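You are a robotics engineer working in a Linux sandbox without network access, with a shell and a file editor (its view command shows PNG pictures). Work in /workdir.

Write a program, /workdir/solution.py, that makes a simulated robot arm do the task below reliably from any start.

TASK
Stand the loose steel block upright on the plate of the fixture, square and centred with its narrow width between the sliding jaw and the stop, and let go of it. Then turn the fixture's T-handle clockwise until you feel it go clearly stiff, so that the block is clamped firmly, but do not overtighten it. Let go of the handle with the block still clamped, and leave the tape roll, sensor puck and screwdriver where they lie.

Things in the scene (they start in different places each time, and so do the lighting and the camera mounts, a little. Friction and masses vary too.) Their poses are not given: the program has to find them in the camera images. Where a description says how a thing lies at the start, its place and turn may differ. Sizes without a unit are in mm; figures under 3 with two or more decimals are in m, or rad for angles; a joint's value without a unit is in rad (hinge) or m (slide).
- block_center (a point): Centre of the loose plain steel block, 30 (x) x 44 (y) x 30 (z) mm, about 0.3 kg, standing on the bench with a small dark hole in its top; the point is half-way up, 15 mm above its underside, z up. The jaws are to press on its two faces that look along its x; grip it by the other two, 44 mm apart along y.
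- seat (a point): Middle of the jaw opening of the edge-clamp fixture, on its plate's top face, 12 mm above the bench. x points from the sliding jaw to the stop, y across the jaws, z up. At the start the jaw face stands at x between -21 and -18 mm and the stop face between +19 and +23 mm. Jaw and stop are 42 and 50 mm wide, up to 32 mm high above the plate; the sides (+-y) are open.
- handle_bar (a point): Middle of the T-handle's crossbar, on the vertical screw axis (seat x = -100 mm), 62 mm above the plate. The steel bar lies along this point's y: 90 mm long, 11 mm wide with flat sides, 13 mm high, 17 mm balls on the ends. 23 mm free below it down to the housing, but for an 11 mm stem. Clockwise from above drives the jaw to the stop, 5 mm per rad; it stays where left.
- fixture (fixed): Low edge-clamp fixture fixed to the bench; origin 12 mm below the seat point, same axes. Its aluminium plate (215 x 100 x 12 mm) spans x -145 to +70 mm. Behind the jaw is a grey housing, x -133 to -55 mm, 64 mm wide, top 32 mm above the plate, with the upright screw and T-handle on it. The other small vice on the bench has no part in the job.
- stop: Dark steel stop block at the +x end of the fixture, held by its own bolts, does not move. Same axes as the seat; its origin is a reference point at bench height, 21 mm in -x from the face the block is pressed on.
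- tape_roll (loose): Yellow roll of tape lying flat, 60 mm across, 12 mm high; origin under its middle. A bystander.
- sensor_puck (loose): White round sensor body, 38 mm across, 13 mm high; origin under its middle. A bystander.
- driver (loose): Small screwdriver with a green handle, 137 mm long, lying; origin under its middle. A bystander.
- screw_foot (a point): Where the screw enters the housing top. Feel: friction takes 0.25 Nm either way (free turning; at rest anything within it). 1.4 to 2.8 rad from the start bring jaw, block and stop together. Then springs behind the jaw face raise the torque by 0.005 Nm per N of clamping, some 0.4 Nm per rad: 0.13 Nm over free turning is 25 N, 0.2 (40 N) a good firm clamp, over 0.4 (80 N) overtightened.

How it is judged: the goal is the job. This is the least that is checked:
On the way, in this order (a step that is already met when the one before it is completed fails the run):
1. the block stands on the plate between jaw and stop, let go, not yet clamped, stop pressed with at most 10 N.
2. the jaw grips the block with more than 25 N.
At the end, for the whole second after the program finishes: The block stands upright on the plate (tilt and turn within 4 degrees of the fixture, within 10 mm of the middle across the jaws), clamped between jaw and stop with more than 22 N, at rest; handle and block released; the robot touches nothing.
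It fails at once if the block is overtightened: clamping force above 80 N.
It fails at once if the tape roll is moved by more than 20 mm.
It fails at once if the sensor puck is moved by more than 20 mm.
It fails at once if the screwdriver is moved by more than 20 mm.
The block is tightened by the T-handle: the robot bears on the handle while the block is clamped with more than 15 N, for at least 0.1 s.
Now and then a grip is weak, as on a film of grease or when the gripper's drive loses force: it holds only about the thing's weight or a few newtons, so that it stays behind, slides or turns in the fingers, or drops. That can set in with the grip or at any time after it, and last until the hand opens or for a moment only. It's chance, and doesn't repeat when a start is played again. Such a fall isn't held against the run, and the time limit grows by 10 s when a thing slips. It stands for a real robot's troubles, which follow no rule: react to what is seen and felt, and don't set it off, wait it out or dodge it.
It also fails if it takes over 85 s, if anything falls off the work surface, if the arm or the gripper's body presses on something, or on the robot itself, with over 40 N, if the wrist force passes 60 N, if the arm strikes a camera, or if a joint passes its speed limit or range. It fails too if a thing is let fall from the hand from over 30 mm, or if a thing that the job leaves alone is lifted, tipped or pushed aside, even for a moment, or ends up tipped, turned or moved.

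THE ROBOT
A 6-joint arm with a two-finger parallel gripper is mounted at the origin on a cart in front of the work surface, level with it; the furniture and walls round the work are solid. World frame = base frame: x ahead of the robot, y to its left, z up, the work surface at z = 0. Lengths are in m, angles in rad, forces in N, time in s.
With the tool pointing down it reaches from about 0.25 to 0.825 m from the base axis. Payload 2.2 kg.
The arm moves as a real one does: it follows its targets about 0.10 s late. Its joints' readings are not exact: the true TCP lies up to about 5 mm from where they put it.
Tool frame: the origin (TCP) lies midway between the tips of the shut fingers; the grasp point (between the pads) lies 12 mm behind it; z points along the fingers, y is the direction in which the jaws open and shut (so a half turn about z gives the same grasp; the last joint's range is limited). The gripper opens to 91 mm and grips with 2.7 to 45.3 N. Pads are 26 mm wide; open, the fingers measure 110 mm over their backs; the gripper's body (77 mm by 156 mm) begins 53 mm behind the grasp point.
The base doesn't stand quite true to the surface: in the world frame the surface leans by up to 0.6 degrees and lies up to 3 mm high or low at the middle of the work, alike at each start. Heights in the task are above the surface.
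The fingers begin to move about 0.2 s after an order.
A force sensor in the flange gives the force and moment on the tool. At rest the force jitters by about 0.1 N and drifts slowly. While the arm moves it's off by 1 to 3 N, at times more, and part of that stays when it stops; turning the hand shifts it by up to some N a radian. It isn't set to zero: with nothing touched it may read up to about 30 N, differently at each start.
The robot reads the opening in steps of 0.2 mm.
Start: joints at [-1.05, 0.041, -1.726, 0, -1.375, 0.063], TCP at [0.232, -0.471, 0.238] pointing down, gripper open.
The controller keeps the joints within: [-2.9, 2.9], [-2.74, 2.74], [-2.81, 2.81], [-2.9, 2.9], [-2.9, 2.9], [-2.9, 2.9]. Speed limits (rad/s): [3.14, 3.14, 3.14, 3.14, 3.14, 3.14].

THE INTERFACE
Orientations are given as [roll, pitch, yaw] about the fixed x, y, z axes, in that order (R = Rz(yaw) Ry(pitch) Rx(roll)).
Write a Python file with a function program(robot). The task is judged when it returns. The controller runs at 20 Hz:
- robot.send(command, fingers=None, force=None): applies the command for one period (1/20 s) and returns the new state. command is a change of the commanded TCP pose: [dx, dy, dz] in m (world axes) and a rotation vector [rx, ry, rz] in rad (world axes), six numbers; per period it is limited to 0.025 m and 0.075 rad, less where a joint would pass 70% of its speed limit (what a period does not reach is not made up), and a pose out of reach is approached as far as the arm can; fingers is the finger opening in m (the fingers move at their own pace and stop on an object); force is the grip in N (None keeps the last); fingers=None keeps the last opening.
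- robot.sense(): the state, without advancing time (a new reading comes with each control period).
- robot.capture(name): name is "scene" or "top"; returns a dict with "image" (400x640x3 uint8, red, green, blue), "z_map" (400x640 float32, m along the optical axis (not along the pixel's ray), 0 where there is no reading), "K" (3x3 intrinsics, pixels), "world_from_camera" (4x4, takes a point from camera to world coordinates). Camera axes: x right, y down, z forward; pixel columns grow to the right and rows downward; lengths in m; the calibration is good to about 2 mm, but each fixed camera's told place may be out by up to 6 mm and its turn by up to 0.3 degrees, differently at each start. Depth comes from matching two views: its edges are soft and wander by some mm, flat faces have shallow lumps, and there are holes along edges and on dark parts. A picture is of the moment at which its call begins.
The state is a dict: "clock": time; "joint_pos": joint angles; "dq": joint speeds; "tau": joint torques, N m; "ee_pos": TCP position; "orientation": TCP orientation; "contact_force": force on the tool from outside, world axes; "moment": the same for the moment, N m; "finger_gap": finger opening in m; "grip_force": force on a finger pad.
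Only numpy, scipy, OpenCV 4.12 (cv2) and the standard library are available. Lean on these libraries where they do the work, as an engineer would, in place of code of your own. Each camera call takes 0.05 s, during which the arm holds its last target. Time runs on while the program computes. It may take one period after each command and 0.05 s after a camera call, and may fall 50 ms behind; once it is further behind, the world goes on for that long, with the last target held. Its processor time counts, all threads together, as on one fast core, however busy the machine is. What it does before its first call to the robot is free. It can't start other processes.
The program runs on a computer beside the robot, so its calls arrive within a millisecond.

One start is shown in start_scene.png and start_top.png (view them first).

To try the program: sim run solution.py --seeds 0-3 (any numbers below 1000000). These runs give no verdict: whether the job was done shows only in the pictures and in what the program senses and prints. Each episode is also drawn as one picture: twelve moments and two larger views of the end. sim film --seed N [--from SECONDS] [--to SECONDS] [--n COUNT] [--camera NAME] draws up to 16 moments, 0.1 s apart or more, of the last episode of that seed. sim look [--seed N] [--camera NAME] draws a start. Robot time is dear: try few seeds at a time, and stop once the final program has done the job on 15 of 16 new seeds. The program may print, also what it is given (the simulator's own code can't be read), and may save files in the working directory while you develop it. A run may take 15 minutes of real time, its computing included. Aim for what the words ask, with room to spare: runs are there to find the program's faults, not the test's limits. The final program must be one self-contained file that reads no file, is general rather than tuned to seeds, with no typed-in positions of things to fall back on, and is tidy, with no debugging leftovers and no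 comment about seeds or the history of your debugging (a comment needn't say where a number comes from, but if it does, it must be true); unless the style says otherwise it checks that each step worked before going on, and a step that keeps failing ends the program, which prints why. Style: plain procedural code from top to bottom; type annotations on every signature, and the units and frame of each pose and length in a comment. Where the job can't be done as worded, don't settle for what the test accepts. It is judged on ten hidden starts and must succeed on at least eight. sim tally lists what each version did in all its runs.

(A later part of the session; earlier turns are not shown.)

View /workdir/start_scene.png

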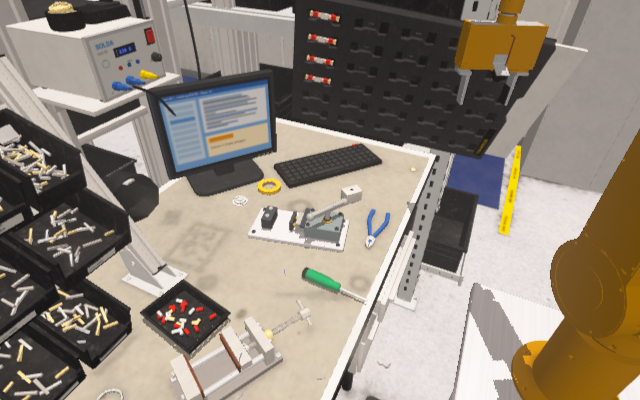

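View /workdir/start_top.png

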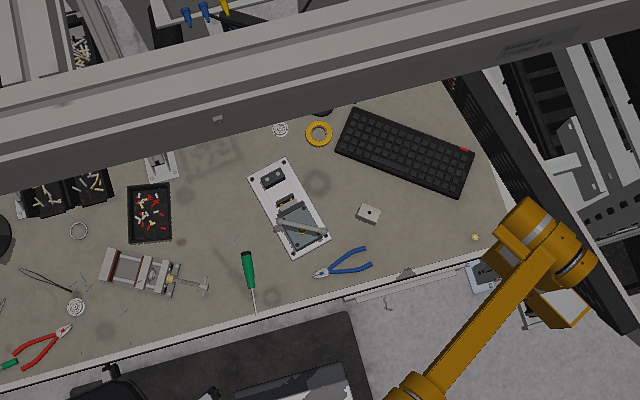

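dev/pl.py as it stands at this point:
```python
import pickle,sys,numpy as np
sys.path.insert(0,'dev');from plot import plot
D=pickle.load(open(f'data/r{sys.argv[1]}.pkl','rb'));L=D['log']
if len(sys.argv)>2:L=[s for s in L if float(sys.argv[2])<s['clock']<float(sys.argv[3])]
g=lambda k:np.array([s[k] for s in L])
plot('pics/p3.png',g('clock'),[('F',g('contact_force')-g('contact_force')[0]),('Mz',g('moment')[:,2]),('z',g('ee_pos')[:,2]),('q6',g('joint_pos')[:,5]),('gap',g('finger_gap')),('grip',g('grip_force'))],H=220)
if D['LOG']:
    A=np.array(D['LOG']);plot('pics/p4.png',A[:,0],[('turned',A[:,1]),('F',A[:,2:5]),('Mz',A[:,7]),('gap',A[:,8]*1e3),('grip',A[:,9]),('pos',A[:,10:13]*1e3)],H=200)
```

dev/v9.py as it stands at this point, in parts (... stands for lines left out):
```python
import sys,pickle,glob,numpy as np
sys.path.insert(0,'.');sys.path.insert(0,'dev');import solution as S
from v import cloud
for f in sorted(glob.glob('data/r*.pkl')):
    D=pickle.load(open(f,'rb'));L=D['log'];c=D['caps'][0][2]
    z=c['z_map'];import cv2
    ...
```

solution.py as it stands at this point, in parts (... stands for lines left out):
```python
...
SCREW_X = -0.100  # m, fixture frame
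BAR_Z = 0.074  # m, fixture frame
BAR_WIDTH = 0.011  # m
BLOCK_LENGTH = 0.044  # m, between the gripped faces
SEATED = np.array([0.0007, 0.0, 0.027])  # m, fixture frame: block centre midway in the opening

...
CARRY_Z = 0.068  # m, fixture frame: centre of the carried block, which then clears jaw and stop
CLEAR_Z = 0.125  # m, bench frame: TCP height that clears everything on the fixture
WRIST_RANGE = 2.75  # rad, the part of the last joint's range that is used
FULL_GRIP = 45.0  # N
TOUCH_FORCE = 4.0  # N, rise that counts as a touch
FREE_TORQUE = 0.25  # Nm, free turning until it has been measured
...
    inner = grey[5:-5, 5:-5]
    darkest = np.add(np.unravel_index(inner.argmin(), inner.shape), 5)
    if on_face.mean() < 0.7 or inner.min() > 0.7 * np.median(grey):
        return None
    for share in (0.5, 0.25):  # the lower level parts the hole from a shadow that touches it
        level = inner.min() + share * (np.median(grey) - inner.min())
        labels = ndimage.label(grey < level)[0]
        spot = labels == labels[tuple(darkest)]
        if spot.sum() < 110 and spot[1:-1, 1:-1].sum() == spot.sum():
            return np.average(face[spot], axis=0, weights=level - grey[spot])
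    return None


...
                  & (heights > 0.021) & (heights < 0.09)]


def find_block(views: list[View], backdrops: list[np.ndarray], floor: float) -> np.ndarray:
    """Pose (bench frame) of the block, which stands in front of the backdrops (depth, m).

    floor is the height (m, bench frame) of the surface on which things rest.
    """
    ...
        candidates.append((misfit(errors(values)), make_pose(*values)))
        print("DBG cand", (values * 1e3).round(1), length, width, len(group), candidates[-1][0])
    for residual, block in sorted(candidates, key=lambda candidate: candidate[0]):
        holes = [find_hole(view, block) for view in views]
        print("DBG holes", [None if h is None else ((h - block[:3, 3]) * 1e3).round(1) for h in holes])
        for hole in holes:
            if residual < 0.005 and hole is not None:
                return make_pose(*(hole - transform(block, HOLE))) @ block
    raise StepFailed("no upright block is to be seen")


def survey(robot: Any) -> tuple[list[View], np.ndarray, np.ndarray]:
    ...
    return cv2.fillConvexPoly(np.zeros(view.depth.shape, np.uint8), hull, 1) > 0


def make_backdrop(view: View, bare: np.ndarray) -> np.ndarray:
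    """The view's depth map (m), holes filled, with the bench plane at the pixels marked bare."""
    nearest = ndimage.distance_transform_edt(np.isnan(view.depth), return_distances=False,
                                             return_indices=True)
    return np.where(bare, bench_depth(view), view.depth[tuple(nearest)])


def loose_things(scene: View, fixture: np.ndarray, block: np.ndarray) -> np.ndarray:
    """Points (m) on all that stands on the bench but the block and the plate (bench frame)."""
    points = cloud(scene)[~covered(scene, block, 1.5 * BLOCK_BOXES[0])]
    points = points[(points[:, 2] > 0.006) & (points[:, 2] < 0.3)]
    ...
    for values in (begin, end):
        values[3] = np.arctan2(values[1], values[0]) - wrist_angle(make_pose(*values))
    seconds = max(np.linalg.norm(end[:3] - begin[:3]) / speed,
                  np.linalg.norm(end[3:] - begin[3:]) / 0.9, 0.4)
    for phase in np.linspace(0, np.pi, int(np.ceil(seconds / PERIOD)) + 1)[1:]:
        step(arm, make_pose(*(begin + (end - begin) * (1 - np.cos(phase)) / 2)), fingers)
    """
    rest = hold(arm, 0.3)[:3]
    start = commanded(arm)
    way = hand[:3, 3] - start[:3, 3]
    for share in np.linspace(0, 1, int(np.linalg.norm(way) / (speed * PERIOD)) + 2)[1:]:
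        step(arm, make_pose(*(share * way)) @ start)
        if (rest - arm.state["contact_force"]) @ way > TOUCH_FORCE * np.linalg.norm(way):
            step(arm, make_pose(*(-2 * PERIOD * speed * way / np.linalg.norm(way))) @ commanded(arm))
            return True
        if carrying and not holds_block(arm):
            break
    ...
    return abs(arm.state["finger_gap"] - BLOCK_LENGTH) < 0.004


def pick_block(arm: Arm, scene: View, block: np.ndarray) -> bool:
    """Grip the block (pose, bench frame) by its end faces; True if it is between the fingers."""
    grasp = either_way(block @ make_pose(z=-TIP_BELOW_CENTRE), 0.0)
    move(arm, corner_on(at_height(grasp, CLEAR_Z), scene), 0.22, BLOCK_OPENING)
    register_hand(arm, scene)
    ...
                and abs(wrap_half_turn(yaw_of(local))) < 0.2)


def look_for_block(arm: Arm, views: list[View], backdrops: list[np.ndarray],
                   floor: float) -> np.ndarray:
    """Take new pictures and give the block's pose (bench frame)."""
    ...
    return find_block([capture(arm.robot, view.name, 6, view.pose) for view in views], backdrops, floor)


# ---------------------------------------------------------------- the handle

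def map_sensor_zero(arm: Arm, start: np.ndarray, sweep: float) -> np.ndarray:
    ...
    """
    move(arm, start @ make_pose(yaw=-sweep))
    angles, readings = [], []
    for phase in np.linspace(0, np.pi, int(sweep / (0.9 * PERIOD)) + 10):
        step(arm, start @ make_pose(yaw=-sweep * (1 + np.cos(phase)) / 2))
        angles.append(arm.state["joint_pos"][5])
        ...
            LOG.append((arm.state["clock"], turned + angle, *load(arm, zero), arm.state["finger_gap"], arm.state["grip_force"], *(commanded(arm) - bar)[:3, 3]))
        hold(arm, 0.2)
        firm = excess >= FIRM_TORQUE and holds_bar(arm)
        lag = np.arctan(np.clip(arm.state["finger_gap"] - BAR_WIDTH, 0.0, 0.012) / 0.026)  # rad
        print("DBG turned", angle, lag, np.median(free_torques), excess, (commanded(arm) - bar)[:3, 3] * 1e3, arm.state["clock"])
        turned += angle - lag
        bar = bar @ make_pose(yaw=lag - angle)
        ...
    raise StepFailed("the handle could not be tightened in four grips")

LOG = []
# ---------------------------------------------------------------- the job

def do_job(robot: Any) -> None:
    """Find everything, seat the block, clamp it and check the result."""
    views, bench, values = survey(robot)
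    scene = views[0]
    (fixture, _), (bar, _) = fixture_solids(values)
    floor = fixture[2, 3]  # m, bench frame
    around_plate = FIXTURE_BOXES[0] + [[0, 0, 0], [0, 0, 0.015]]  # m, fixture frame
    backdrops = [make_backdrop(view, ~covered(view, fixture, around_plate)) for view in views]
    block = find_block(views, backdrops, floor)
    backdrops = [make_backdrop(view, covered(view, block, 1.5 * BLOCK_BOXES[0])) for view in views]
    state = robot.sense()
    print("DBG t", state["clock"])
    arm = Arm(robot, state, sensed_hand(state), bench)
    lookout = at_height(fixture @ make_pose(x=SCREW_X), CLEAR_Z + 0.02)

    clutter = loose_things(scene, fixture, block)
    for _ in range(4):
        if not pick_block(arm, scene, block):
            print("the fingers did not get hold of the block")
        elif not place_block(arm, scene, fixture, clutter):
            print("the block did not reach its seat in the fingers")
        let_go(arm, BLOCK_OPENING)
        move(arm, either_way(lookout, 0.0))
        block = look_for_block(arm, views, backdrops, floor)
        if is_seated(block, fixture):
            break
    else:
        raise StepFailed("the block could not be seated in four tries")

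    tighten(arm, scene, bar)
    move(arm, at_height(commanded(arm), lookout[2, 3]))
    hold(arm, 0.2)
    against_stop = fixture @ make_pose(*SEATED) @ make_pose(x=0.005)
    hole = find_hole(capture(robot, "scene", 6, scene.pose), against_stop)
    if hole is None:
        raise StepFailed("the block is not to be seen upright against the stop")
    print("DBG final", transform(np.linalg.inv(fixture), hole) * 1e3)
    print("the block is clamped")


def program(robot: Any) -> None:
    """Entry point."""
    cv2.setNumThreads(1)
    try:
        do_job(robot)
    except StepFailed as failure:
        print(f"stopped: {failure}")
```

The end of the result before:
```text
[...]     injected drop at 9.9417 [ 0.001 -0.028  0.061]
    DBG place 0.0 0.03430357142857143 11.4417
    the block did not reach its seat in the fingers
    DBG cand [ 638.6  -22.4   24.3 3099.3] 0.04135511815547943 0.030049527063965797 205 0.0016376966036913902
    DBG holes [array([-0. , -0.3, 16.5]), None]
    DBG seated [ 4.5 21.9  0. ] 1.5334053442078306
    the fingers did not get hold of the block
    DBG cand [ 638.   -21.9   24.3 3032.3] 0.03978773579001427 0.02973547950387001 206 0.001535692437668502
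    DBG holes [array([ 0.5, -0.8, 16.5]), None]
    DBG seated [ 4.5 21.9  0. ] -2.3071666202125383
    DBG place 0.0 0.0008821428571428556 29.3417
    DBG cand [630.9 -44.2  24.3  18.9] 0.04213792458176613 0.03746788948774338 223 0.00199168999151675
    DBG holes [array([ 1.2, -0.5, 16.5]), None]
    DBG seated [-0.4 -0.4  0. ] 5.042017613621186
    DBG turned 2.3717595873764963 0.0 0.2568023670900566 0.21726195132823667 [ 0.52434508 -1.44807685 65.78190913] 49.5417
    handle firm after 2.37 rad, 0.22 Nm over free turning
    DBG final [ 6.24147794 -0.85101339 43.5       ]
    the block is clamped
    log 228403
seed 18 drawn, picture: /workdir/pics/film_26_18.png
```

```bash
cd /workdir; python3 dev/pl.py 228403 13 28; python3 - <<'E'
import pickle,cv2,numpy as np
r=[]
for k,j in ((218277,-2),(228403,4)):
    D=pickle.load(open(f'data/r{k}.pkl','rb'));print([(n,i) for n,i,c in D['caps']]);c=D['caps'][j][2]
    r.append(cv2.resize(c['image'][150:300,160:340,::-1],None,fx=4,fy=4,interpolation=2))
cv2.imwrite('pics/p1.png',np.hstack(r))
E
```

View /workdir/pics/p1.png

View /workdir/pics/p3.png

```text
[('scene', 0), ('top', 0), ('scene', 41), ('scene', 186), ('scene', 246), ('top', 246)]
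[('scene', 0), ('top', 0), ('scene', 38), ('scene', 175), ('scene', 235), ('top', 235), ('scene', 251), ('scene', 324), ('top', 324), ('scene', 340), ('scene', 440), ('scene', 548), ('top', 548), ('scene', 712), ('scene', 926)]
```

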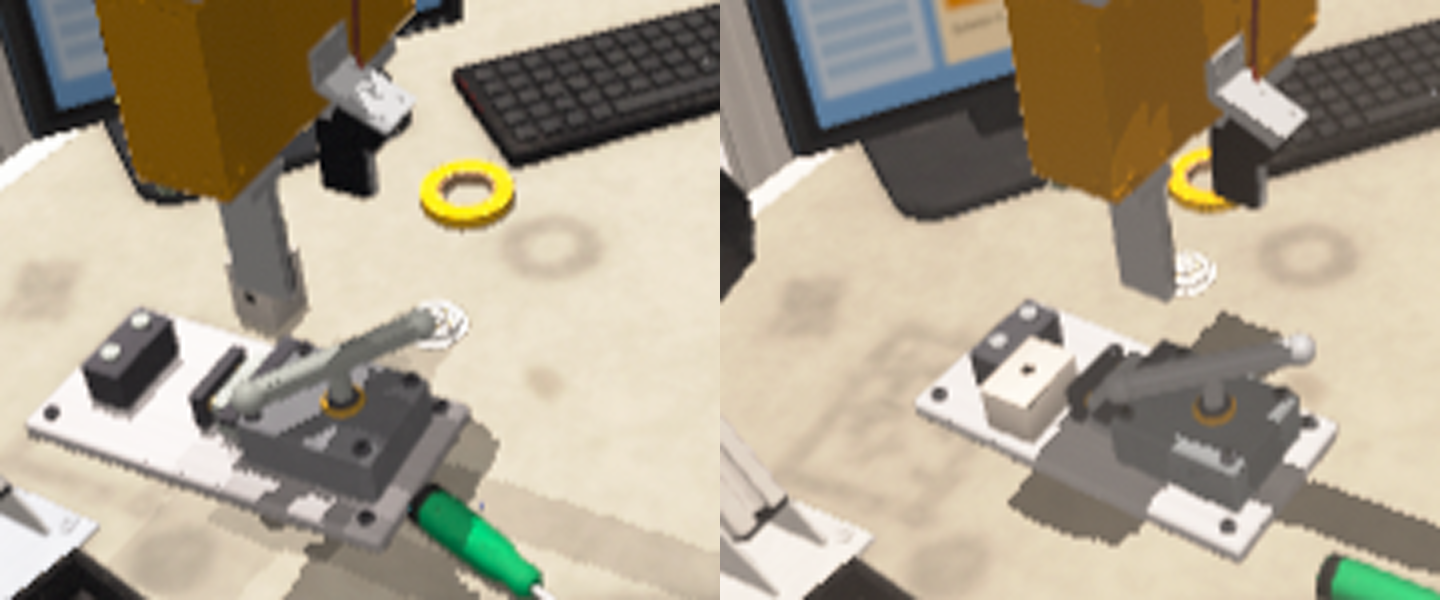

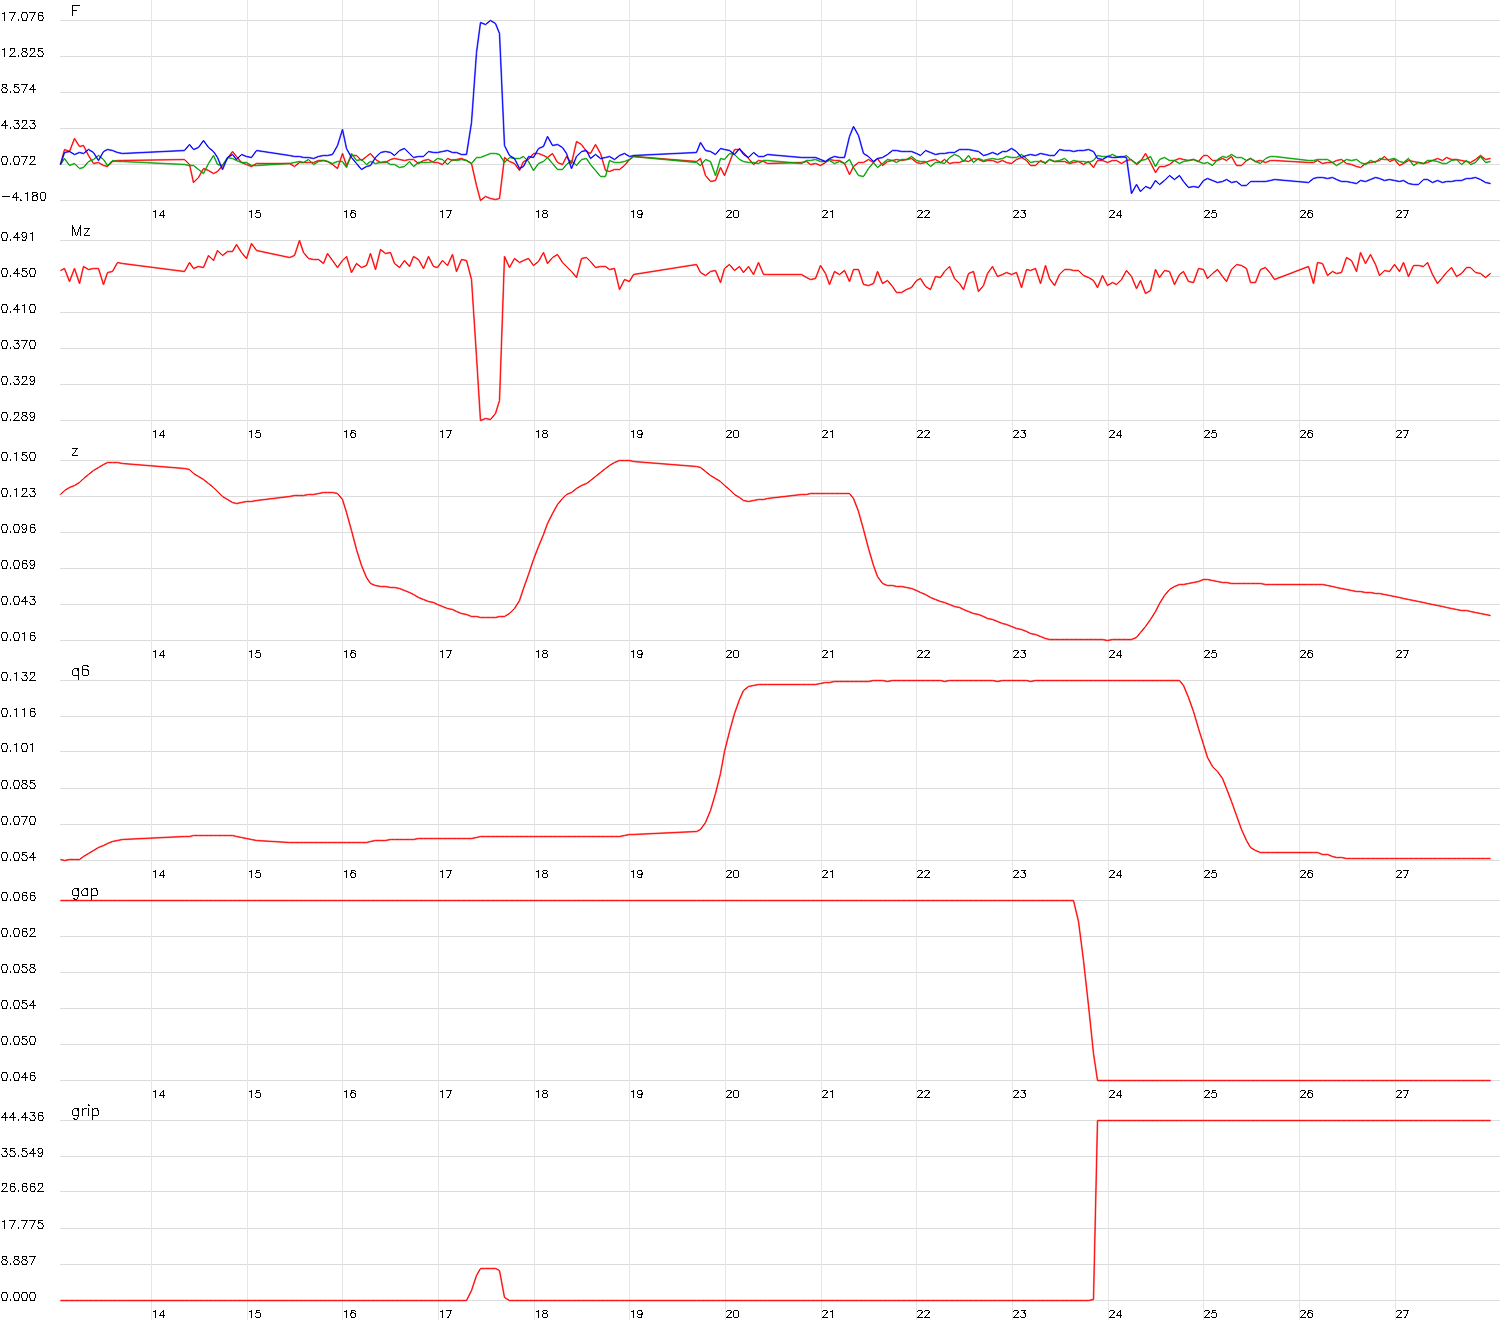

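```bash
cd /workdir; python3 - <<'E'
import pickle,glob,numpy as np
for f in sorted(glob.glob('data/r*.pkl')):
    L=pickle.load(open(f,'rb'))['log'];g=[s['finger_gap'] for s in L if s['grip_force']>40 and s['finger_gap']>.03];print(f,np.median(g).round(4))
E
python3 - <<'E'
import re
s=open('solution.py').read()
def between(a,b,new):
    global s
    i=s.index(a);j=s.index(b,i);s=s[:i]+new+s[j:]
def rep(a,b):
    global s
    assert a in s,a
    s=s.replace(a,b)
s=''.join(l for l in s.splitlines(True) if 'DBG' not in l and 'LOG' not in l)
rep('''def find_block(views: list[View], backdrops: list[np.ndarray], floor: float) -> np.ndarray:
    """Pose (bench frame) of the block, which stands in front of the backdrops (depth, m).
''','''def find_block(views: list[View], backdrops: list[np.ndarray], floor: float) -> np.ndarray | None:
    """Pose (bench frame) of an upright block in front of the backdrops (depth, m), if one is seen.
''')
rep('''        holes = [find_hole(view, block) for view in views]
        for hole in holes:
''','''        for view in views:
            hole = find_hole(view, block)
''')
rep('''    raise StepFailed("no upright block is to be seen")
''','''    return None
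''')
between('def make_backdrop','def loose_things','''def make_backdrop(view: View, bare: np.ndarray) -> np.ndarray:
    """The view's depth map (m), holes filled, with bare bench at marked pixels and tall things."""
    nearest = ndimage.distance_transform_edt(np.isnan(view.depth), return_distances=False,
                                             return_indices=True)
    filled = replace(view, depth=view.depth[tuple(nearest)])
    return np.where(bare | (cloud(filled)[..., 2] > 0.1), bench_depth(view), filled.depth)


''')
between('def look_for_block','# ---------------------------------------------------------------- the handle','''def look_for_block(arm: Arm, lookouts: list[np.ndarray], views: list[View],
                   backdrops: list[np.ndarray], floor: float) -> np.ndarray:
    """Block pose, looked for with the hand at each lookout pose in turn (all in the bench frame).

    The backdrops (depth, m) and the floor (m, bench frame) are as for find_block.
    """
    for lookout in lookouts:
        move(arm, either_way(lookout, 0.0))
        hold(arm, 0.2)
        fresh = [capture(arm.robot, view.name, 6, view.pose) for view in views]
        block = find_block(fresh, backdrops, floor)
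        if block is not None:
            return block
    raise StepFailed("no upright block is to be seen; it may have tipped over")


''')
rep('''def pick_block(arm: Arm, scene: View, block: np.ndarray) -> bool:
    """Grip the block (pose, bench frame) by its end faces; True if it is between the fingers."""
''','''def pick_block(arm: Arm, scene: View, block: np.ndarray, fixture: np.ndarray) -> bool:
    """Grip the block by its end faces (poses, bench frame); True if it is between the fingers."""
    x, y, z = transform(np.linalg.inv(fixture), block[:3, 3])  # m, fixture frame
    if abs(x) < 0.01 and abs(y) < 0.045:  # in the opening: keep the fingers off jaw and stop
        block = fixture @ make_pose((x + SEATED[0]) / 2, y, z)
''')
rep('''                  np.linalg.norm(end[3:] - begin[3:]) / 0.9, 0.4)''','''                  np.linalg.norm(end[3:] - begin[3:]) / TURN_SPEED,
                  abs(wrist_angle(hand) - wrist_angle(start)) / TURN_SPEED, 0.4)''')
rep("int(sweep / (0.9 * PERIOD))","int(sweep / (TURN_SPEED * PERIOD))")
rep("FULL_GRIP = ","TURN_SPEED = 0.9  # rad/s, mean speed of the free hand; its peak stays within the command limit\nFULL_GRIP = ")
rep('''        lag = np.arctan(np.clip(arm.state["finger_gap"] - BAR_WIDTH, 0.0, 0.012) / 0.026)  # rad
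''','''        prised = max(arm.state["finger_gap"] - BAR_WIDTH, 0.0)  # m
        lag = min(np.arctan(prised / PAD_WIDTH), angle)  # rad, of the bar behind the hand
''')
rep("BLOCK_LENGTH = ","PAD_WIDTH = 0.026  # m\nBLOCK_LENGTH = ")
rep('''            step(arm, make_pose(*(-2 * PERIOD * speed * way / np.linalg.norm(way))) @ commanded(arm))
''','''            overshoot = 2 * PERIOD * speed * way / np.linalg.norm(way)  # m, the arm's lag
            step(arm, make_pose(*-overshoot) @ commanded(arm))
''')
rep('''    way = hand[:3, 3] - start[:3, 3]
''','''    way = hand[:3, 3] - start[:3, 3]  # m, bench frame
''')
rep("\n# ---------------------------------------------------------------- the job","\n\n# ---------------------------------------------------------------- the job")
between("def do_job","def program",'''def do_job(robot: Any) -> None:
    """Find everything, seat the block, clamp it and check the result (poses in the bench frame)."""
    views, bench, values = survey(robot)
    scene = views[0]
    (fixture, _), (bar, _) = fixture_solids(values)
    floor = fixture[2, 3]  # m, bench frame
    state = robot.sense()
    arm = Arm(robot, state, sensed_hand(state), bench)

    # Hand poses that leave the cameras a view: over the handle, and drawn back to the base.
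    over_handle = at_height(fixture @ make_pose(x=SCREW_X), CLEAR_Z + 0.02)
    drawn_back = make_pose(*(0.3 * bar[:2, 3] / np.linalg.norm(bar[:2, 3])), 0.2)

    # Find the block among what stands beside the fixture, then remember the scene without it.
    around_plate = FIXTURE_BOXES[0] + [[0, 0, 0], [0, 0, 0.015]]  # m, fixture frame
    backdrops = [make_backdrop(view, ~covered(view, fixture, around_plate)) for view in views]
    block = find_block(views, backdrops, floor)
    if block is None:
        block = look_for_block(arm, [drawn_back], views, backdrops, floor)
    backdrops = [make_backdrop(view, covered(view, block, 1.5 * BLOCK_BOXES[0])) for view in views]
    clutter = loose_things(scene, fixture, block)

    # Stand it in the fixture, let go and look; start again from wherever it is if need be.
    for _ in range(4):
        if not pick_block(arm, scene, block, fixture):
            print("the fingers did not get hold of the block")
        elif not place_block(arm, scene, fixture, clutter):
            print("the block did not reach its seat in the fingers")
        let_go(arm, BLOCK_OPENING)
        block = look_for_block(arm, [over_handle, drawn_back], views, backdrops, floor)
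        if is_seated(block, fixture):
            break
    else:
        raise StepFailed("the block could not be seated in four tries")

    # Clamp it, and see that it has ended up against the stop.
    tighten(arm, scene, bar)
    move(arm, at_height(commanded(arm), over_handle[2, 3]))
    hold(arm, 0.2)
    against_stop = fixture @ make_pose(*SEATED) @ make_pose(x=0.005)
    hole = find_hole(capture(robot, "scene", 6, scene.pose), against_stop)
    if hole is None:
        raise StepFailed("the block is not to be seen upright against the stop")
    off_centre = transform(np.linalg.inv(fixture), hole)[1]  # m, fixture frame
    print(f"block clamped upright, {1e3 * off_centre:+.1f} mm from the middle across the jaws")


''')
s=re.sub(r'\n{4,}','\n\n\n',s)
open('solution.py','w').write(s)
E
awk 'length>100{print FILENAME": "FNR": "length}' solution.py; cat solution.py
```

```text
data/r203106.pkl 0.0449
data/r218277.pkl 0.0447
data/r226144.pkl 0.0451
data/r227289.pkl 0.0459
data/r228403.pkl 0.0455
data/r229787.pkl 0.0447
data/r237981.pkl 0.0447
solution.py: 296: 101
solution.py: 659: 102
"""Stand the steel block in the edge-clamp fixture and tighten the T-handle by feel.

Lengths are in m, angles in rad, forces in N and torques in Nm unless a comment says mm.
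A pose is a 4x4 matrix that takes points from the thing's own frame to the frame named. Frames:
  world    the robot's base frame, as its joint readings give it.
  bench    the scene camera's idea of the world, levelled so that the bench it sees is z = 0.
  fixture  origin 12 mm below the seat, x from the jaw to the stop, z up.
  bar      origin on the screw axis at the fixture's base, x along the T-handle's bar, z up.
  block    origin at the block's centre, y along its 44 mm side, z out of the face with the hole.
  hand     origin at the TCP, y along the finger travel, z from the fingertips to the wrist.
"""
from dataclasses import dataclass, replace
from typing import Any, Callable

import cv2
import numpy as np
from scipy import ndimage, optimize
from scipy.spatial import KDTree
from scipy.spatial.transform import Rotation

PERIOD = 0.05  # s, one control step
TOOL_IN_HAND = np.diag([1.0, -1.0, -1.0, 1.0])  # pose of the robot's tool frame, hand frame

# Shapes as boxes [low corner, high corner], written in mm and kept in m, each in its own frame.
FIXTURE_BOXES = 1e-3 * np.array([
    [[-145, -50, 0], [70, 50, 12]],  # plate
    [[-133, -32, 0], [-48, 32, 44]],  # housing and slide guide
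    [[-48, -21, 0], [-19.5, 21, 37]],  # jaw
    [[21, -25, 0], [44, 25, 40]],  # stop
    [[-105, -5, 0], [-95, 5, 70]],  # stem
])
BAR_BOXES = 1e-3 * np.array([
    [[-45, -5.5, 67.5], [45, 5.5, 80.5]],
    [[-52, -7, 67], [-38, 7, 81]],
    [[38, -7, 67], [52, 7, 81]],
])
BLOCK_BOXES = 1e-3 * np.array([[[-15, -22, -15], [15, 22, 15]]])
HOLE = np.array([0.0, 0.0, 0.0165])  # m, block frame: where the hole's dark spot appears
HAND_FACES = np.array([0.0215, 0.078, 0.173])  # m, hand frame: the body's +-x, +-y and top faces

SCREW_X = -0.100  # m, fixture frame
BAR_Z = 0.074  # m, fixture frame
BAR_WIDTH = 0.011  # m
PAD_WIDTH = 0.026  # m
BLOCK_LENGTH = 0.044  # m, between the gripped faces
SEATED = np.array([0.0007, 0.0, 0.027])  # m, fixture frame: block centre midway in the opening

TIP_BELOW_CENTRE = 0.008  # m, TCP below the centre of the held block
BLOCK_OPENING = 0.066  # m, finger opening round the block
BAR_OPENING = 0.040  # m, finger opening round the bar
CARRY_Z = 0.068  # m, fixture frame: centre of the carried block, which then clears jaw and stop
CLEAR_Z = 0.125  # m, bench frame: TCP height that clears everything on the fixture
WRIST_RANGE = 2.75  # rad, the part of the last joint's range that is used
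TURN_SPEED = 0.9  # rad/s, mean speed of the free hand; its peak stays within the command limit
FULL_GRIP = 45.0  # N
TOUCH_FORCE = 4.0  # N, rise that counts as a touch
FREE_TORQUE = 0.25  # Nm, free turning until it has been measured
FIRM_TORQUE = 0.21  # Nm over free turning, about 42 N of clamping
LEAST_TURN = 1.3  # rad, less than closing the narrowest gap takes
MOST_TURN = 3.8  # rad, more than closing the widest gap and clamping can take

DEPTH_BLUR = {"scene": 1.2, "top": 2.1}  # pixels, softness of each camera's depth edges


class StepFailed(Exception):
    """A step cannot be completed; the message says why."""


@dataclass
class View:
    """An averaged picture from one camera."""
    name: str
    intrinsics: np.ndarray  # 3x3, pixels
    pose: np.ndarray  # camera pose, bench frame
    depth: np.ndarray  # m along the optical axis, NaN where there is no reading
    grey: np.ndarray  # brightness, 0..255


@dataclass
class Arm:
    """The robot and what it was last told."""
    robot: Any
    state: dict  # the latest reading
    command: np.ndarray  # commanded hand pose, world frame
    bench: np.ndarray  # pose of the bench frame, world frame


# ---------------------------------------------------------------- geometry

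def make_pose(x: float = 0.0, y: float = 0.0, z: float = 0.0, yaw: float = 0.0,
              pitch: float = 0.0, roll: float = 0.0) -> np.ndarray:
    """Pose from a position (m) and angles (rad), in the frame in which they are given."""
    pose = np.eye(4)
    pose[:3, :3] = Rotation.from_euler("xyz", [roll, pitch, yaw]).as_matrix()
    pose[:3, 3] = x, y, z
    return pose


def transform(pose: np.ndarray, points: np.ndarray) -> np.ndarray:
    """Points (m) taken from a pose's own frame to the frame in which the pose is given."""
    return points @ pose[:3, :3].T + pose[:3, 3]


def yaw_of(pose: np.ndarray) -> float:
    """Heading (rad) of a pose, taken from its y axis, in the frame in which it is given."""
    return float(np.arctan2(-pose[0, 1], pose[1, 1]))


def wrap_half_turn(angle: float) -> float:
    """The angle (rad) modulo a half turn, within +-pi/2."""
    return (angle + np.pi / 2) % np.pi - np.pi / 2


def at_height(pose: np.ndarray, z: float) -> np.ndarray:
    """The pose moved to height z (m), both in the bench frame."""
    return make_pose(z=z - pose[2, 3]) @ pose


# ---------------------------------------------------------------- cameras

def capture(robot: Any, name: str, frames: int, pose: np.ndarray | None = None) -> View:
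    """Average some frames; pose is the camera's, bench frame (None: as told, world frame)."""
    shots = [robot.capture(name) for _ in range(frames)]
    count = sum((shot["z_map"] > 0).astype(np.float32) for shot in shots)
    depth = sum(shot["z_map"] for shot in shots) / np.where(count >= frames / 2, count, np.nan)
    grey = cv2.cvtColor(shots[0]["image"], cv2.COLOR_RGB2GRAY).astype(np.float32)
    if pose is None:
        pose = shots[0]["world_from_camera"]
    return View(name, np.asarray(shots[0]["K"]), np.asarray(pose), depth, grey)


def rays(view: View, u: np.ndarray, v: np.ndarray) -> np.ndarray:
    """Directions through pixels (u, v), bench frame, scaled to 1 m along the optical axis."""
    pixels = np.stack([u, v, np.ones_like(u)], axis=-1)
    return pixels @ (view.pose[:3, :3] @ np.linalg.inv(view.intrinsics)).T


def cloud(view: View) -> np.ndarray:
    """The point seen at each pixel (m, bench frame), NaN where there is no reading."""
    v, u = np.indices(view.depth.shape)
    return view.pose[:3, 3] + rays(view, u, v) * view.depth[..., None]


def project(view: View, points: np.ndarray) -> np.ndarray:
    """Pixels (u, v) of points (m, bench frame)."""
    seen = transform(np.linalg.inv(view.pose), points) @ view.intrinsics.T
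    return seen[..., :2] / seen[..., 2:]


def corner_pixels(view: View, pose: np.ndarray, box: np.ndarray) -> np.ndarray:
    """Pixels (u, v) of the corners of a box (m, its own frame) that has the pose (bench frame)."""
    return project(view, transform(pose, np.stack(np.meshgrid(*box.T), axis=-1).reshape(-1, 3)))


def in_reach(points: np.ndarray) -> np.ndarray:
    """Which points (m, bench frame) lie ahead of the robot and within its reach."""
    radius = np.hypot(points[..., 0], points[..., 1])
    return (points[..., 0] > 0.25) & (radius < 0.825)


def find_bench(view: View) -> np.ndarray:
    """Pose of the bench plane in the frame in which the view's camera pose is given."""
    points = cloud(view)[::2, ::2]
    points = points[in_reach(points) & (np.abs(points[..., 2]) < 0.03)]
    if len(points) < 500:
        raise StepFailed(f"the {view.name} camera does not see the bench")
    terms = np.c_[points[:, :2], np.ones(len(points))]
    plane = np.array([0.0, 0.0, np.median(points[:, 2])])
    for band in (0.008, 0.005, 0.004, 0.003, 0.003):  # m
        near = np.abs(points[:, 2] - terms @ plane) < band
        plane = np.linalg.lstsq(terms[near], points[near, 2], rcond=None)[0]
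    return make_pose(z=plane[2], pitch=-plane[0], roll=plane[1])


def clusters(points: np.ndarray) -> list[np.ndarray]:
    """Split points (m, bench frame) into groups that hang together as seen from above."""
    if len(points) == 0:
        return []
    cells = tuple(((points[:, :2] - points[:, :2].min(axis=0)) / 0.004).astype(int).T)
    filled = np.zeros((cells[0].max() + 1, cells[1].max() + 1), bool)
    filled[cells] = True
    labels = ndimage.label(filled, np.ones((3, 3)))[0][cells]
    return [points[labels == label] for label in np.flatnonzero(np.bincount(labels) >= 25)]


def outline(points: np.ndarray) -> tuple[np.ndarray, float, float, float]:
    """Centre (m), length and width (m) and heading (rad) of points' footprint, bench frame."""
    centre, (length, width), degrees = cv2.minAreaRect(points[:, :2].astype(np.float32))
    heading = np.radians(degrees) + (np.pi / 2 if width > length else 0.0)
    return np.array(centre), max(length, width), min(length, width), heading


def depth_error(view: View, backdrop: np.ndarray, around: np.ndarray,
                bounds: np.ndarray) -> Callable[[list], np.ndarray]:
    """Make a function that compares the view with solids drawn in front of a backdrop.

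    The backdrop is a depth map (m). The comparison covers the pixels of the box bounds (m) in the
    pose around (bench frame). The function takes a list of (pose in the bench frame, boxes) and
    gives the drawn less the seen depth (m) at each pixel that has a reading and is not hidden.
    """
    pixels = corner_pixels(view, around, bounds)
    size = np.array(view.depth.shape[::-1])
    u0, v0 = np.clip(pixels.min(axis=0), 0, size - 2).astype(int)
    u1, v1 = np.clip(pixels.max(axis=0), [u0 + 2, v0 + 2], size).astype(int)
    v, u = np.mgrid[2 * v0:2 * v1, 2 * u0:2 * u1] / 2 - 0.25  # 2 x 2 rays for each pixel
    directions = rays(view, u, v).reshape(-1, 3).T.astype(np.float32)
    seen, behind = view.depth[v0:v1, u0:u1], backdrop[v0:v1, u0:u1]
    heights = view.pose[2, 3] + directions[2].reshape(u.shape)[::2, ::2] * seen
    usable = heights < 0.1
    behind_fine = np.kron(behind, np.ones((2, 2))).astype(np.float32).ravel()

    def error(solids: list) -> np.ndarray:
        """Depth differences (m) for solids given as (pose in the bench frame, boxes)."""
        drawn = behind_fine
        for pose, boxes in solids:
            eye = transform(np.linalg.inv(pose), view.pose[:3, 3])
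            slopes = 1 / (pose[:3, :3].T.astype(np.float32) @ directions + np.float32(1e-12))
            for low, high in (boxes - eye).astype(np.float32)[..., None]:
                first, second = low * slopes, high * slopes
                enter = np.minimum(first, second).max(axis=0)
                leave = np.maximum(first, second).min(axis=0)
                drawn = np.where((enter < leave) & (enter < drawn), enter, drawn)
        relief = cv2.resize((drawn - behind_fine).reshape(u.shape), seen.shape[::-1],
                            interpolation=cv2.INTER_AREA)
        return (behind + cv2.GaussianBlur(relief, (0, 0), DEPTH_BLUR[view.name]) - seen)[usable]

    return error


def bench_depth(view: View) -> np.ndarray:
    """Depth map (m) that the camera would give of the bare bench plane."""
    v, u = np.indices(view.depth.shape)
    return view.pose[2, 3] / np.maximum(-rays(view, u, v)[..., 2], 0.05)


def misfit(errors: np.ndarray) -> float:
    """Mean size (m) of depth errors, each capped so that clutter does not dominate."""
    return float(np.minimum(np.abs(errors), 0.015).mean()) if len(errors) else np.inf


def refine(errors: Callable[[np.ndarray], np.ndarray], guess: np.ndarray,
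           steps: list[float]) -> np.ndarray:
    """Robust fit of pose numbers (m, rad; bench frame), differentiating over the given steps."""
    def jacobian(values: np.ndarray) -> np.ndarray:
        """Central differences at the pose numbers (m, rad; bench frame)."""
        return np.stack([(errors(values + step) - errors(values - step)) / (2 * step.sum())
                         for step in np.diag(steps)], axis=1)

    shift = optimize.least_squares(lambda d: errors(guess + d), np.zeros(len(guess)),
                                   lambda d: jacobian(guess + d), loss="soft_l1", f_scale=0.002,
                                   x_scale=4 * np.array(steps), ftol=2e-3, max_nfev=10).x
    return guess + shift


def fixture_solids(values: np.ndarray) -> list:
    """Fixture and bar from x, y, z (m) of the screw's base and both headings (rad), bench frame."""
    x, y, z, heading, bar_heading = values
    return [(make_pose(x, y, z, heading) @ make_pose(x=-SCREW_X), FIXTURE_BOXES),
            (make_pose(x, y, z, bar_heading), BAR_BOXES)]


def fit_fixture(view: View, guess: np.ndarray) -> np.ndarray:
    """Refine the numbers that fixture_solids takes (m, rad; bench frame) in one view."""
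    bounds = np.array([[-0.155, -0.06, 0.0], [0.08, 0.06, 0.05]])  # m, fixture frame
    error = depth_error(view, bench_depth(view), fixture_solids(guess)[0][0], bounds)
    return refine(lambda values: error(fixture_solids(values)), guess,
                  [0.001, 0.001, 0.001, 0.015, 0.03])


def find_fixture(scene: View) -> np.ndarray:
    """Find the fixture by its raised bar; gives what fixture_solids takes (bench frame)."""
    points = cloud(scene)
    points = points[in_reach(points) & (points[..., 2] < 0.12) & (points[..., 2] > -0.01)]
    best_share, best = 0.0, None
    for group in clusters(points[points[:, 2] > 0.062]):
        centre, length, width, bar_heading = outline(group)
        if not (0.07 < length < 0.14 and width < 0.04):
            continue
        near = points[np.linalg.norm(points[:, :2] - centre, axis=1) < 0.18][::4]
        for heading in np.radians(np.arange(-180, 180, 4)):
            values = np.array([*centre, 0.0, heading, bar_heading])
            local = transform(np.linalg.inv(fixture_solids(values)[0][0]), near)
            tops = np.zeros(len(local))
            for low, high in FIXTURE_BOXES[:4]:
                tops[np.all((local[:, :2] > low[:2]) & (local[:, :2] < high[:2]), axis=1)] = high[2]
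            matches = np.abs(local[:, 2] - tops)[tops > 0] < 0.006
            share = matches.sum() / (len(matches) + 50)
            if share > best_share:
                best_share, best = share, values
    if best_share < 0.35:
        raise StepFailed("the fixture is not to be seen")
    return fit_fixture(scene, fit_fixture(scene, best))


def find_hole(view: View, block: np.ndarray) -> np.ndarray | None:
    """Middle (m, bench frame) of the dark hole in the top of a block pose (bench frame), if seen."""
    grid = np.linspace(-0.012, 0.012, 25)  # m, block frame: 1 mm cells on the top face
    face = transform(block, np.stack(np.meshgrid(grid, grid, [HOLE[2]]), axis=-1)[:, :, 0])
    pixels = project(view, face).astype(np.float32)
    depth = cv2.remap(view.depth.astype(np.float32), pixels, None, cv2.INTER_NEAREST)
    on_face = np.abs(depth - transform(np.linalg.inv(view.pose), face)[..., 2]) < 0.015
    grey = cv2.remap(view.grey, pixels, None, cv2.INTER_LINEAR)
    inner = grey[5:-5, 5:-5]
< truncated lines 313-476 >
...+ 2)[1:]:
        step(arm, make_pose(*(share * way)) @ start)
        if (rest - arm.state["contact_force"]) @ way > TOUCH_FORCE * np.linalg.norm(way):
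            overshoot = 2 * PERIOD * speed * way / np.linalg.norm(way)  # m, the arm's lag
            step(arm, make_pose(*-overshoot) @ commanded(arm))
            return True
        if carrying and not holds_block(arm):
            break
    return False


def corner_on(hand: np.ndarray, scene: View) -> np.ndarray:
    """The hand pose (bench frame) turned just enough that the camera sees two of its sides."""
    x, y, _ = transform(np.linalg.inv(hand), scene.pose[:3, 3])
    off_diagonal = np.arctan2(y, x) % (np.pi / 2) - np.pi / 4  # rad
    return hand @ make_pose(yaw=off_diagonal - np.clip(off_diagonal, -0.25, 0.25))


def register_hand(arm: Arm, scene: View) -> None:
    """Shift the arm's bench frame so that the hand is where the scene camera sees its body."""
    hold(arm, 0.3)
    view = capture(arm.robot, "scene", 6, scene.pose)
    hand = np.linalg.inv(arm.bench) @ sensed_hand(arm.robot.sense())
    points = transform(np.linalg.inv(hand), cloud(view).reshape(-1, 3))
    points = points[np.all(np.abs(points - [0, 0, 0.13]) < 0.11, axis=1)]
    towards = transform(np.linalg.inv(hand), view.pose[:3, 3]) - [0, 0, HAND_FACES[2]]
    faces = np.sign(towards) * HAND_FACES
    error = np.zeros(3)  # m, hand frame
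    for band in (0.015, 0.008, 0.004):  # m
        x, y, z = (points - error).T
        long_clear = (np.abs(y) > 0.025) & (np.abs(y) < 0.07)
        upright = (z > 0.1) & (z < 0.166)
        patches = (long_clear & upright, (np.abs(x) < 0.013) & upright,
                   long_clear & (np.abs(x) < 0.013))
        for axis, patch in enumerate(patches):
            gaps = points[patch, axis] - faces[axis]
            gaps = gaps[np.abs(gaps - error[axis]) < band]
            if len(gaps) >= 30 and abs(towards[axis]) > 0.25 * np.linalg.norm(towards):
                error[axis] = np.median(gaps)
            elif axis == 2:
                raise StepFailed("the scene camera does not see the hand where it should be")
    arm.bench = arm.bench @ make_pose(*(-hand[:3, :3] @ error))


def close_on(arm: Arm, width: float) -> bool:
    """Close the fingers with full force; True if they come to rest at the width (m)."""
    gaps = []
    for _ in range(40):
        step(arm, commanded(arm), 0.0, FULL_GRIP)
        gaps.append(arm.state["finger_gap"])
        if len(gaps) > 10 and abs(gaps[-1] - gaps[-4]) < 0.0003:
            break
    return abs(gaps[-1] - width) < 0.003


# ---------------------------------------------------------------- the block

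def holds_block(arm: Arm) -> bool:
    """Whether the fingers stand apart by the block's length."""
    return abs(arm.state["finger_gap"] - BLOCK_LENGTH) < 0.004


def pick_block(arm: Arm, scene: View, block: np.ndarray, fixture: np.ndarray) -> bool:
    """Grip the block by its end faces (poses, bench frame); True if it is between the fingers."""
    x, y, z = transform(np.linalg.inv(fixture), block[:3, 3])  # m, fixture frame
    if abs(x) < 0.01 and abs(y) < 0.045:  # in the opening: keep the fingers off jaw and stop
        block = fixture @ make_pose((x + SEATED[0]) / 2, y, z)
    grasp = either_way(block @ make_pose(z=-TIP_BELOW_CENTRE), 0.0)
    move(arm, corner_on(at_height(grasp, CLEAR_Z), scene), 0.22, BLOCK_OPENING)
    register_hand(arm, scene)
    move(arm, at_height(grasp, CLEAR_Z))
    move(arm, grasp @ make_pose(z=0.036))
    advance(arm, grasp, 0.025)
    if commanded(arm)[2, 3] > grasp[2, 3] + 0.01:
        return False
    hold(arm, 0.15)
    return close_on(arm, BLOCK_LENGTH)


def detour(start: np.ndarray, goal: np.ndarray, clutter: np.ndarray) -> np.ndarray:
    """Pose between two hand poses by way of which the block keeps off the clutter (points, m).

    All are in the bench frame. The hand keeps away from tall things, and the block does not pass
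    over low ones if a short way round exists, so that it would drop on bare bench.
    """
    low, tall = KDTree(clutter[:, :2]), KDTree(clutter[clutter[:, 2] > 0.05, :2])
    ends = start[:2, 3], goal[:2, 3]

    def cost(via: np.ndarray) -> float:
        """Length (m) of the way over a point (m, bench frame), weighted by what it passes."""
        total = 0.0
        for end in ends:
            path = np.linspace(end, via, 20)
            weight = (1 + 200 * np.maximum(0.05 - low.query(path)[0], 0)
                      + 1000 * np.maximum(0.11 - tall.query(path)[0], 0))
            total += np.linalg.norm(end - via) * weight.mean()
        return total

    offsets = np.linspace(-0.1, 0.1, 9)  # m
    via = min((np.mean(ends, axis=0) + (x, y) for x in offsets for y in offsets), key=cost)
    halfway = np.arctan2(via[1], via[0]) - (wrist_angle(start) + wrist_angle(goal)) / 2
    return make_pose(*via, goal[2, 3], halfway)


def place_block(arm: Arm, scene: View, fixture: np.ndarray, clutter: np.ndarray) -> bool:
    """Carry the held block past the clutter (points, m) and stand it in the fixture (pose).

    Both are in the bench frame. True if it got there; if it won't go in, it is put back.
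    """
    seat = either_way(fixture @ make_pose(*SEATED) @ make_pose(z=-TIP_BELOW_CENTRE), 0.0)
    above = seat @ make_pose(z=CARRY_Z - SEATED[2])
    origin = commanded(arm)
    route = [at_height(origin, max(above[2, 3], origin[2, 3] + 0.01))]
    side = transform(np.linalg.inv(above), origin[:3, 3])[1]  # m, hand frame
    beside = above @ make_pose(y=np.clip(side, -0.08, 0.08))
    if np.linalg.norm(beside[:2, 3] - origin[:2, 3]) > 0.08:
        route.append(detour(route[0], beside, clutter))
    route += [beside, above]
    for pose, speed in zip(route, (0.07, 0.14, 0.14, 0.14)):
        move(arm, pose, speed)
        if not holds_block(arm):
            return False
    register_hand(arm, scene)
    for offset in (0.0, -0.003, 0.003, -0.006, 0.006):  # m, along the hand's x
        move(arm, above @ make_pose(x=offset, z=-0.006))
        advance(arm, seat @ make_pose(x=offset, z=-0.004), 0.014, carrying=True)
        short = commanded(arm)[2, 3] - seat[2, 3]  # m; the tops of jaw and stop give over 0.022
        if short < 0.018 or not holds_block(arm):
            return holds_block(arm)
        move(arm, at_height(commanded(arm), above[2, 3] - 0.006))
    for pose in route[::-1] + [origin @ make_pose(z=0.025)]:
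        move(arm, pose, 0.14)
    advance(arm, origin @ make_pose(z=-0.003), 0.014, carrying=True)
    return False


def let_go(arm: Arm, opening: float) -> None:
    """Open the fingers to an opening (m), check that they did, and rise clear of the fixture."""
    for _ in range(40):
        step(arm, commanded(arm), opening)
        if abs(arm.state["finger_gap"] - opening) < 0.002:
            break
    else:
        raise StepFailed("the fingers do not open")
    move(arm, at_height(commanded(arm), CLEAR_Z), 0.12)


def is_seated(block: np.ndarray, fixture: np.ndarray) -> bool:
    """Whether the block stands square and centred in the jaw opening (poses, bench frame)."""
    local = np.linalg.inv(fixture) @ block
    return bool(np.all(np.abs(local[:3, 3] - SEATED) < [0.008, 0.005, 0.004])
                and abs(wrap_half_turn(yaw_of(local))) < 0.2)


def look_for_block(arm: Arm, lookouts: list[np.ndarray], views: list[View],
                   backdrops: list[np.ndarray], floor: float) -> np.ndarray:
    """Block pose, looked for with the hand at each lookout pose in turn (all in the bench frame).

    The backdrops (depth, m) and the floor (m, bench frame) are as for find_block.
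    """
    for lookout in lookouts:
        move(arm, either_way(lookout, 0.0))
        hold(arm, 0.2)
        fresh = [capture(arm.robot, view.name, 6, view.pose) for view in views]
        block = find_block(fresh, backdrops, floor)
        if block is not None:
            return block
    raise StepFailed("no upright block is to be seen; it may have tipped over")


# ---------------------------------------------------------------- the handle

def map_sensor_zero(arm: Arm, start: np.ndarray, sweep: float) -> np.ndarray:
    """Turn the free hand back through sweep (rad) to start (hand pose, bench frame).

    The sensor's zero shifts as the hand turns; this gives it as polynomials in the wrist angle.
    """
    move(arm, start @ make_pose(yaw=-sweep))
    angles, readings = [], []
    for phase in np.linspace(0, np.pi, int(sweep / (TURN_SPEED * PERIOD)) + 10):
        step(arm, start @ make_pose(yaw=-sweep * (1 + np.cos(phase)) / 2))
        angles.append(arm.state["joint_pos"][5])
        readings.append(wrench(arm.state))
    return np.polyfit(angles, readings, 4)


def load(arm: Arm, zero: np.ndarray) -> np.ndarray:
    """Force (N) and moment (Nm) on the tool, world axes, less the sensor's zero."""
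    return wrench(arm.state) - np.polyval(zero, arm.state["joint_pos"][5])


def yield_step(arm: Arm, zero: np.ndarray, turn: float, fingers: float, force: float) -> None:
    """One period on the handle, giving way to forces: clockwise turn (rad), opening (m), grip (N)."""
    push = load(arm, zero)[:3]
    give = np.clip(2.5e-5 * (push - np.clip(push, -1.0, 1.0)), -0.0005, 0.0005)  # m, bench frame
    step(arm, make_pose(*give) @ commanded(arm) @ make_pose(yaw=-turn), fingers, force)


def grip_handle(arm: Arm, scene: View, bar: np.ndarray, sweep: float) -> tuple[np.ndarray, float]:
    """Grip the middle of the bar (pose, bench frame) in order to turn it by up to sweep (rad).

    Gives the sensor's zero and how far (rad) the wrist can turn from here, 0 if the grip failed.
    """
    grasp = either_way(bar @ make_pose(z=BAR_Z - 0.010), np.pi / 2 - WRIST_RANGE)
    room = min(WRIST_RANGE - wrist_angle(grasp), sweep)
    zero = map_sensor_zero(arm, at_height(grasp, CLEAR_Z), room)
    move(arm, grasp @ make_pose(z=0.03), fingers=BAR_OPENING)
    register_hand(arm, scene)
    move(arm, grasp @ make_pose(z=0.024))
    if advance(arm, grasp, 0.025):
        return zero, 0.0
    zero[-1] += hold(arm, 0.4, 0.022) - np.polyval(zero, arm.state["joint_pos"][5])
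    for opening in np.linspace(0.022, 0.0, 20):  # m
        yield_step(arm, zero, 0.0, opening, 8.0)
    for force in np.r_[np.linspace(8.0, FULL_GRIP, 10), np.full(6, FULL_GRIP)]:
        yield_step(arm, zero, 0.0, 0.0, force)
    return zero, room if holds_bar(arm) else 0.0


def holds_bar(arm: Arm) -> bool:
    """Whether the pads lie flat on the bar; a bar that lags behind the hand prises them apart."""
    return abs(arm.state["finger_gap"] - BAR_WIDTH) < 0.0015


def tighten(arm: Arm, scene: View, bar: np.ndarray) -> None:
    """Turn the T-handle (bar pose, bench frame) clockwise until it is firm, and let go."""
    turned = 0.0  # rad, in all
    free_torques = [FREE_TORQUE]
    for _ in range(4):
        zero, room = grip_handle(arm, scene, bar, MOST_TURN - turned + 0.2)
        angle, excess, torques = 0.0, 0.0, []  # rad in this grip, Nm over free turning, Nm
        while angle < room and excess < FIRM_TORQUE and holds_bar(arm):
            turn = PERIOD * min(0.6 if excess < 0.06 else 0.25, 0.1 + 3 * angle)
            yield_step(arm, zero, turn, 0.0, FULL_GRIP)
            angle += turn
            torques.append(load(arm, zero)[5])
            if angle > 0.15 and turned + angle < 1.1:
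                free_torques.append(torques[-1])
            if angle > 0.04:
                excess = np.median(torques[-5:]) - np.median(free_torques)
        hold(arm, 0.2)
        firm = excess >= FIRM_TORQUE and holds_bar(arm)
        prised = max(arm.state["finger_gap"] - BAR_WIDTH, 0.0)  # m
        lag = min(np.arctan(prised / PAD_WIDTH), angle)  # rad, of the bar behind the hand
        turned += angle - lag
        bar = bar @ make_pose(yaw=lag - angle)
        let_go(arm, BAR_OPENING)
        if firm and turned < LEAST_TURN:
            raise StepFailed(f"the handle jams after only {turned:.2f} rad")
        if firm:
            print(f"handle firm after {turned:.2f} rad, {excess:.2f} Nm over free turning")
            return
        if turned > MOST_TURN:
            raise StepFailed(f"the handle is still slack after {turned:.2f} rad")
        print("taking a new grip on the handle")
    raise StepFailed("the handle could not be tightened in four grips")


# ---------------------------------------------------------------- the job

def do_job(robot: Any) -> None:
    """Find everything, seat the block, clamp it and check the result (poses in the bench frame)."""
    views, bench, values = survey(robot)
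    scene = views[0]
    (fixture, _), (bar, _) = fixture_solids(values)
    floor = fixture[2, 3]  # m, bench frame
    state = robot.sense()
    arm = Arm(robot, state, sensed_hand(state), bench)

    # Hand poses that leave the cameras a view: over the handle, and drawn back to the base.
    over_handle = at_height(fixture @ make_pose(x=SCREW_X), CLEAR_Z + 0.02)
    drawn_back = make_pose(*(0.3 * bar[:2, 3] / np.linalg.norm(bar[:2, 3])), 0.2)

    # Find the block among what stands beside the fixture, then remember the scene without it.
    around_plate = FIXTURE_BOXES[0] + [[0, 0, 0], [0, 0, 0.015]]  # m, fixture frame
    backdrops = [make_backdrop(view, ~covered(view, fixture, around_plate)) for view in views]
    block = find_block(views, backdrops, floor)
    if block is None:
        block = look_for_block(arm, [drawn_back], views, backdrops, floor)
    backdrops = [make_backdrop(view, covered(view, block, 1.5 * BLOCK_BOXES[0])) for view in views]
    clutter = loose_things(scene, fixture, block)

    # Stand it in the fixture, let go and look; start again from wherever it is if need be.
    for _ in range(4):
        if not pick_block(arm, scene, block, fixture):
            print("the fingers did not get hold of the block")
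        elif not place_block(arm, scene, fixture, clutter):
            print("the block did not reach its seat in the fingers")
        let_go(arm, BLOCK_OPENING)
        block = look_for_block(arm, [over_handle, drawn_back], views, backdrops, floor)
        if is_seated(block, fixture):
            break
    else:
        raise StepFailed("the block could not be seated in four tries")

    # Clamp it, and see that it has ended up against the stop.
    tighten(arm, scene, bar)
    move(arm, at_height(commanded(arm), over_handle[2, 3]))
    hold(arm, 0.2)
    against_stop = fixture @ make_pose(*SEATED) @ make_pose(x=0.005)
    hole = find_hole(capture(robot, "scene", 6, scene.pose), against_stop)
    if hole is None:
        raise StepFailed("the block is not to be seen upright against the stop")
    off_centre = transform(np.linalg.inv(fixture), hole)[1]  # m, fixture frame
    print(f"block clamped upright, {1e3 * off_centre:+.1f} mm from the middle across the jaws")


def program(robot: Any) -> None:
    """Entry point."""
    cv2.setNumThreads(1)
    try:
        do_job(robot)
    except StepFailed as failure:
        print(f"stopped: {failure}")
```

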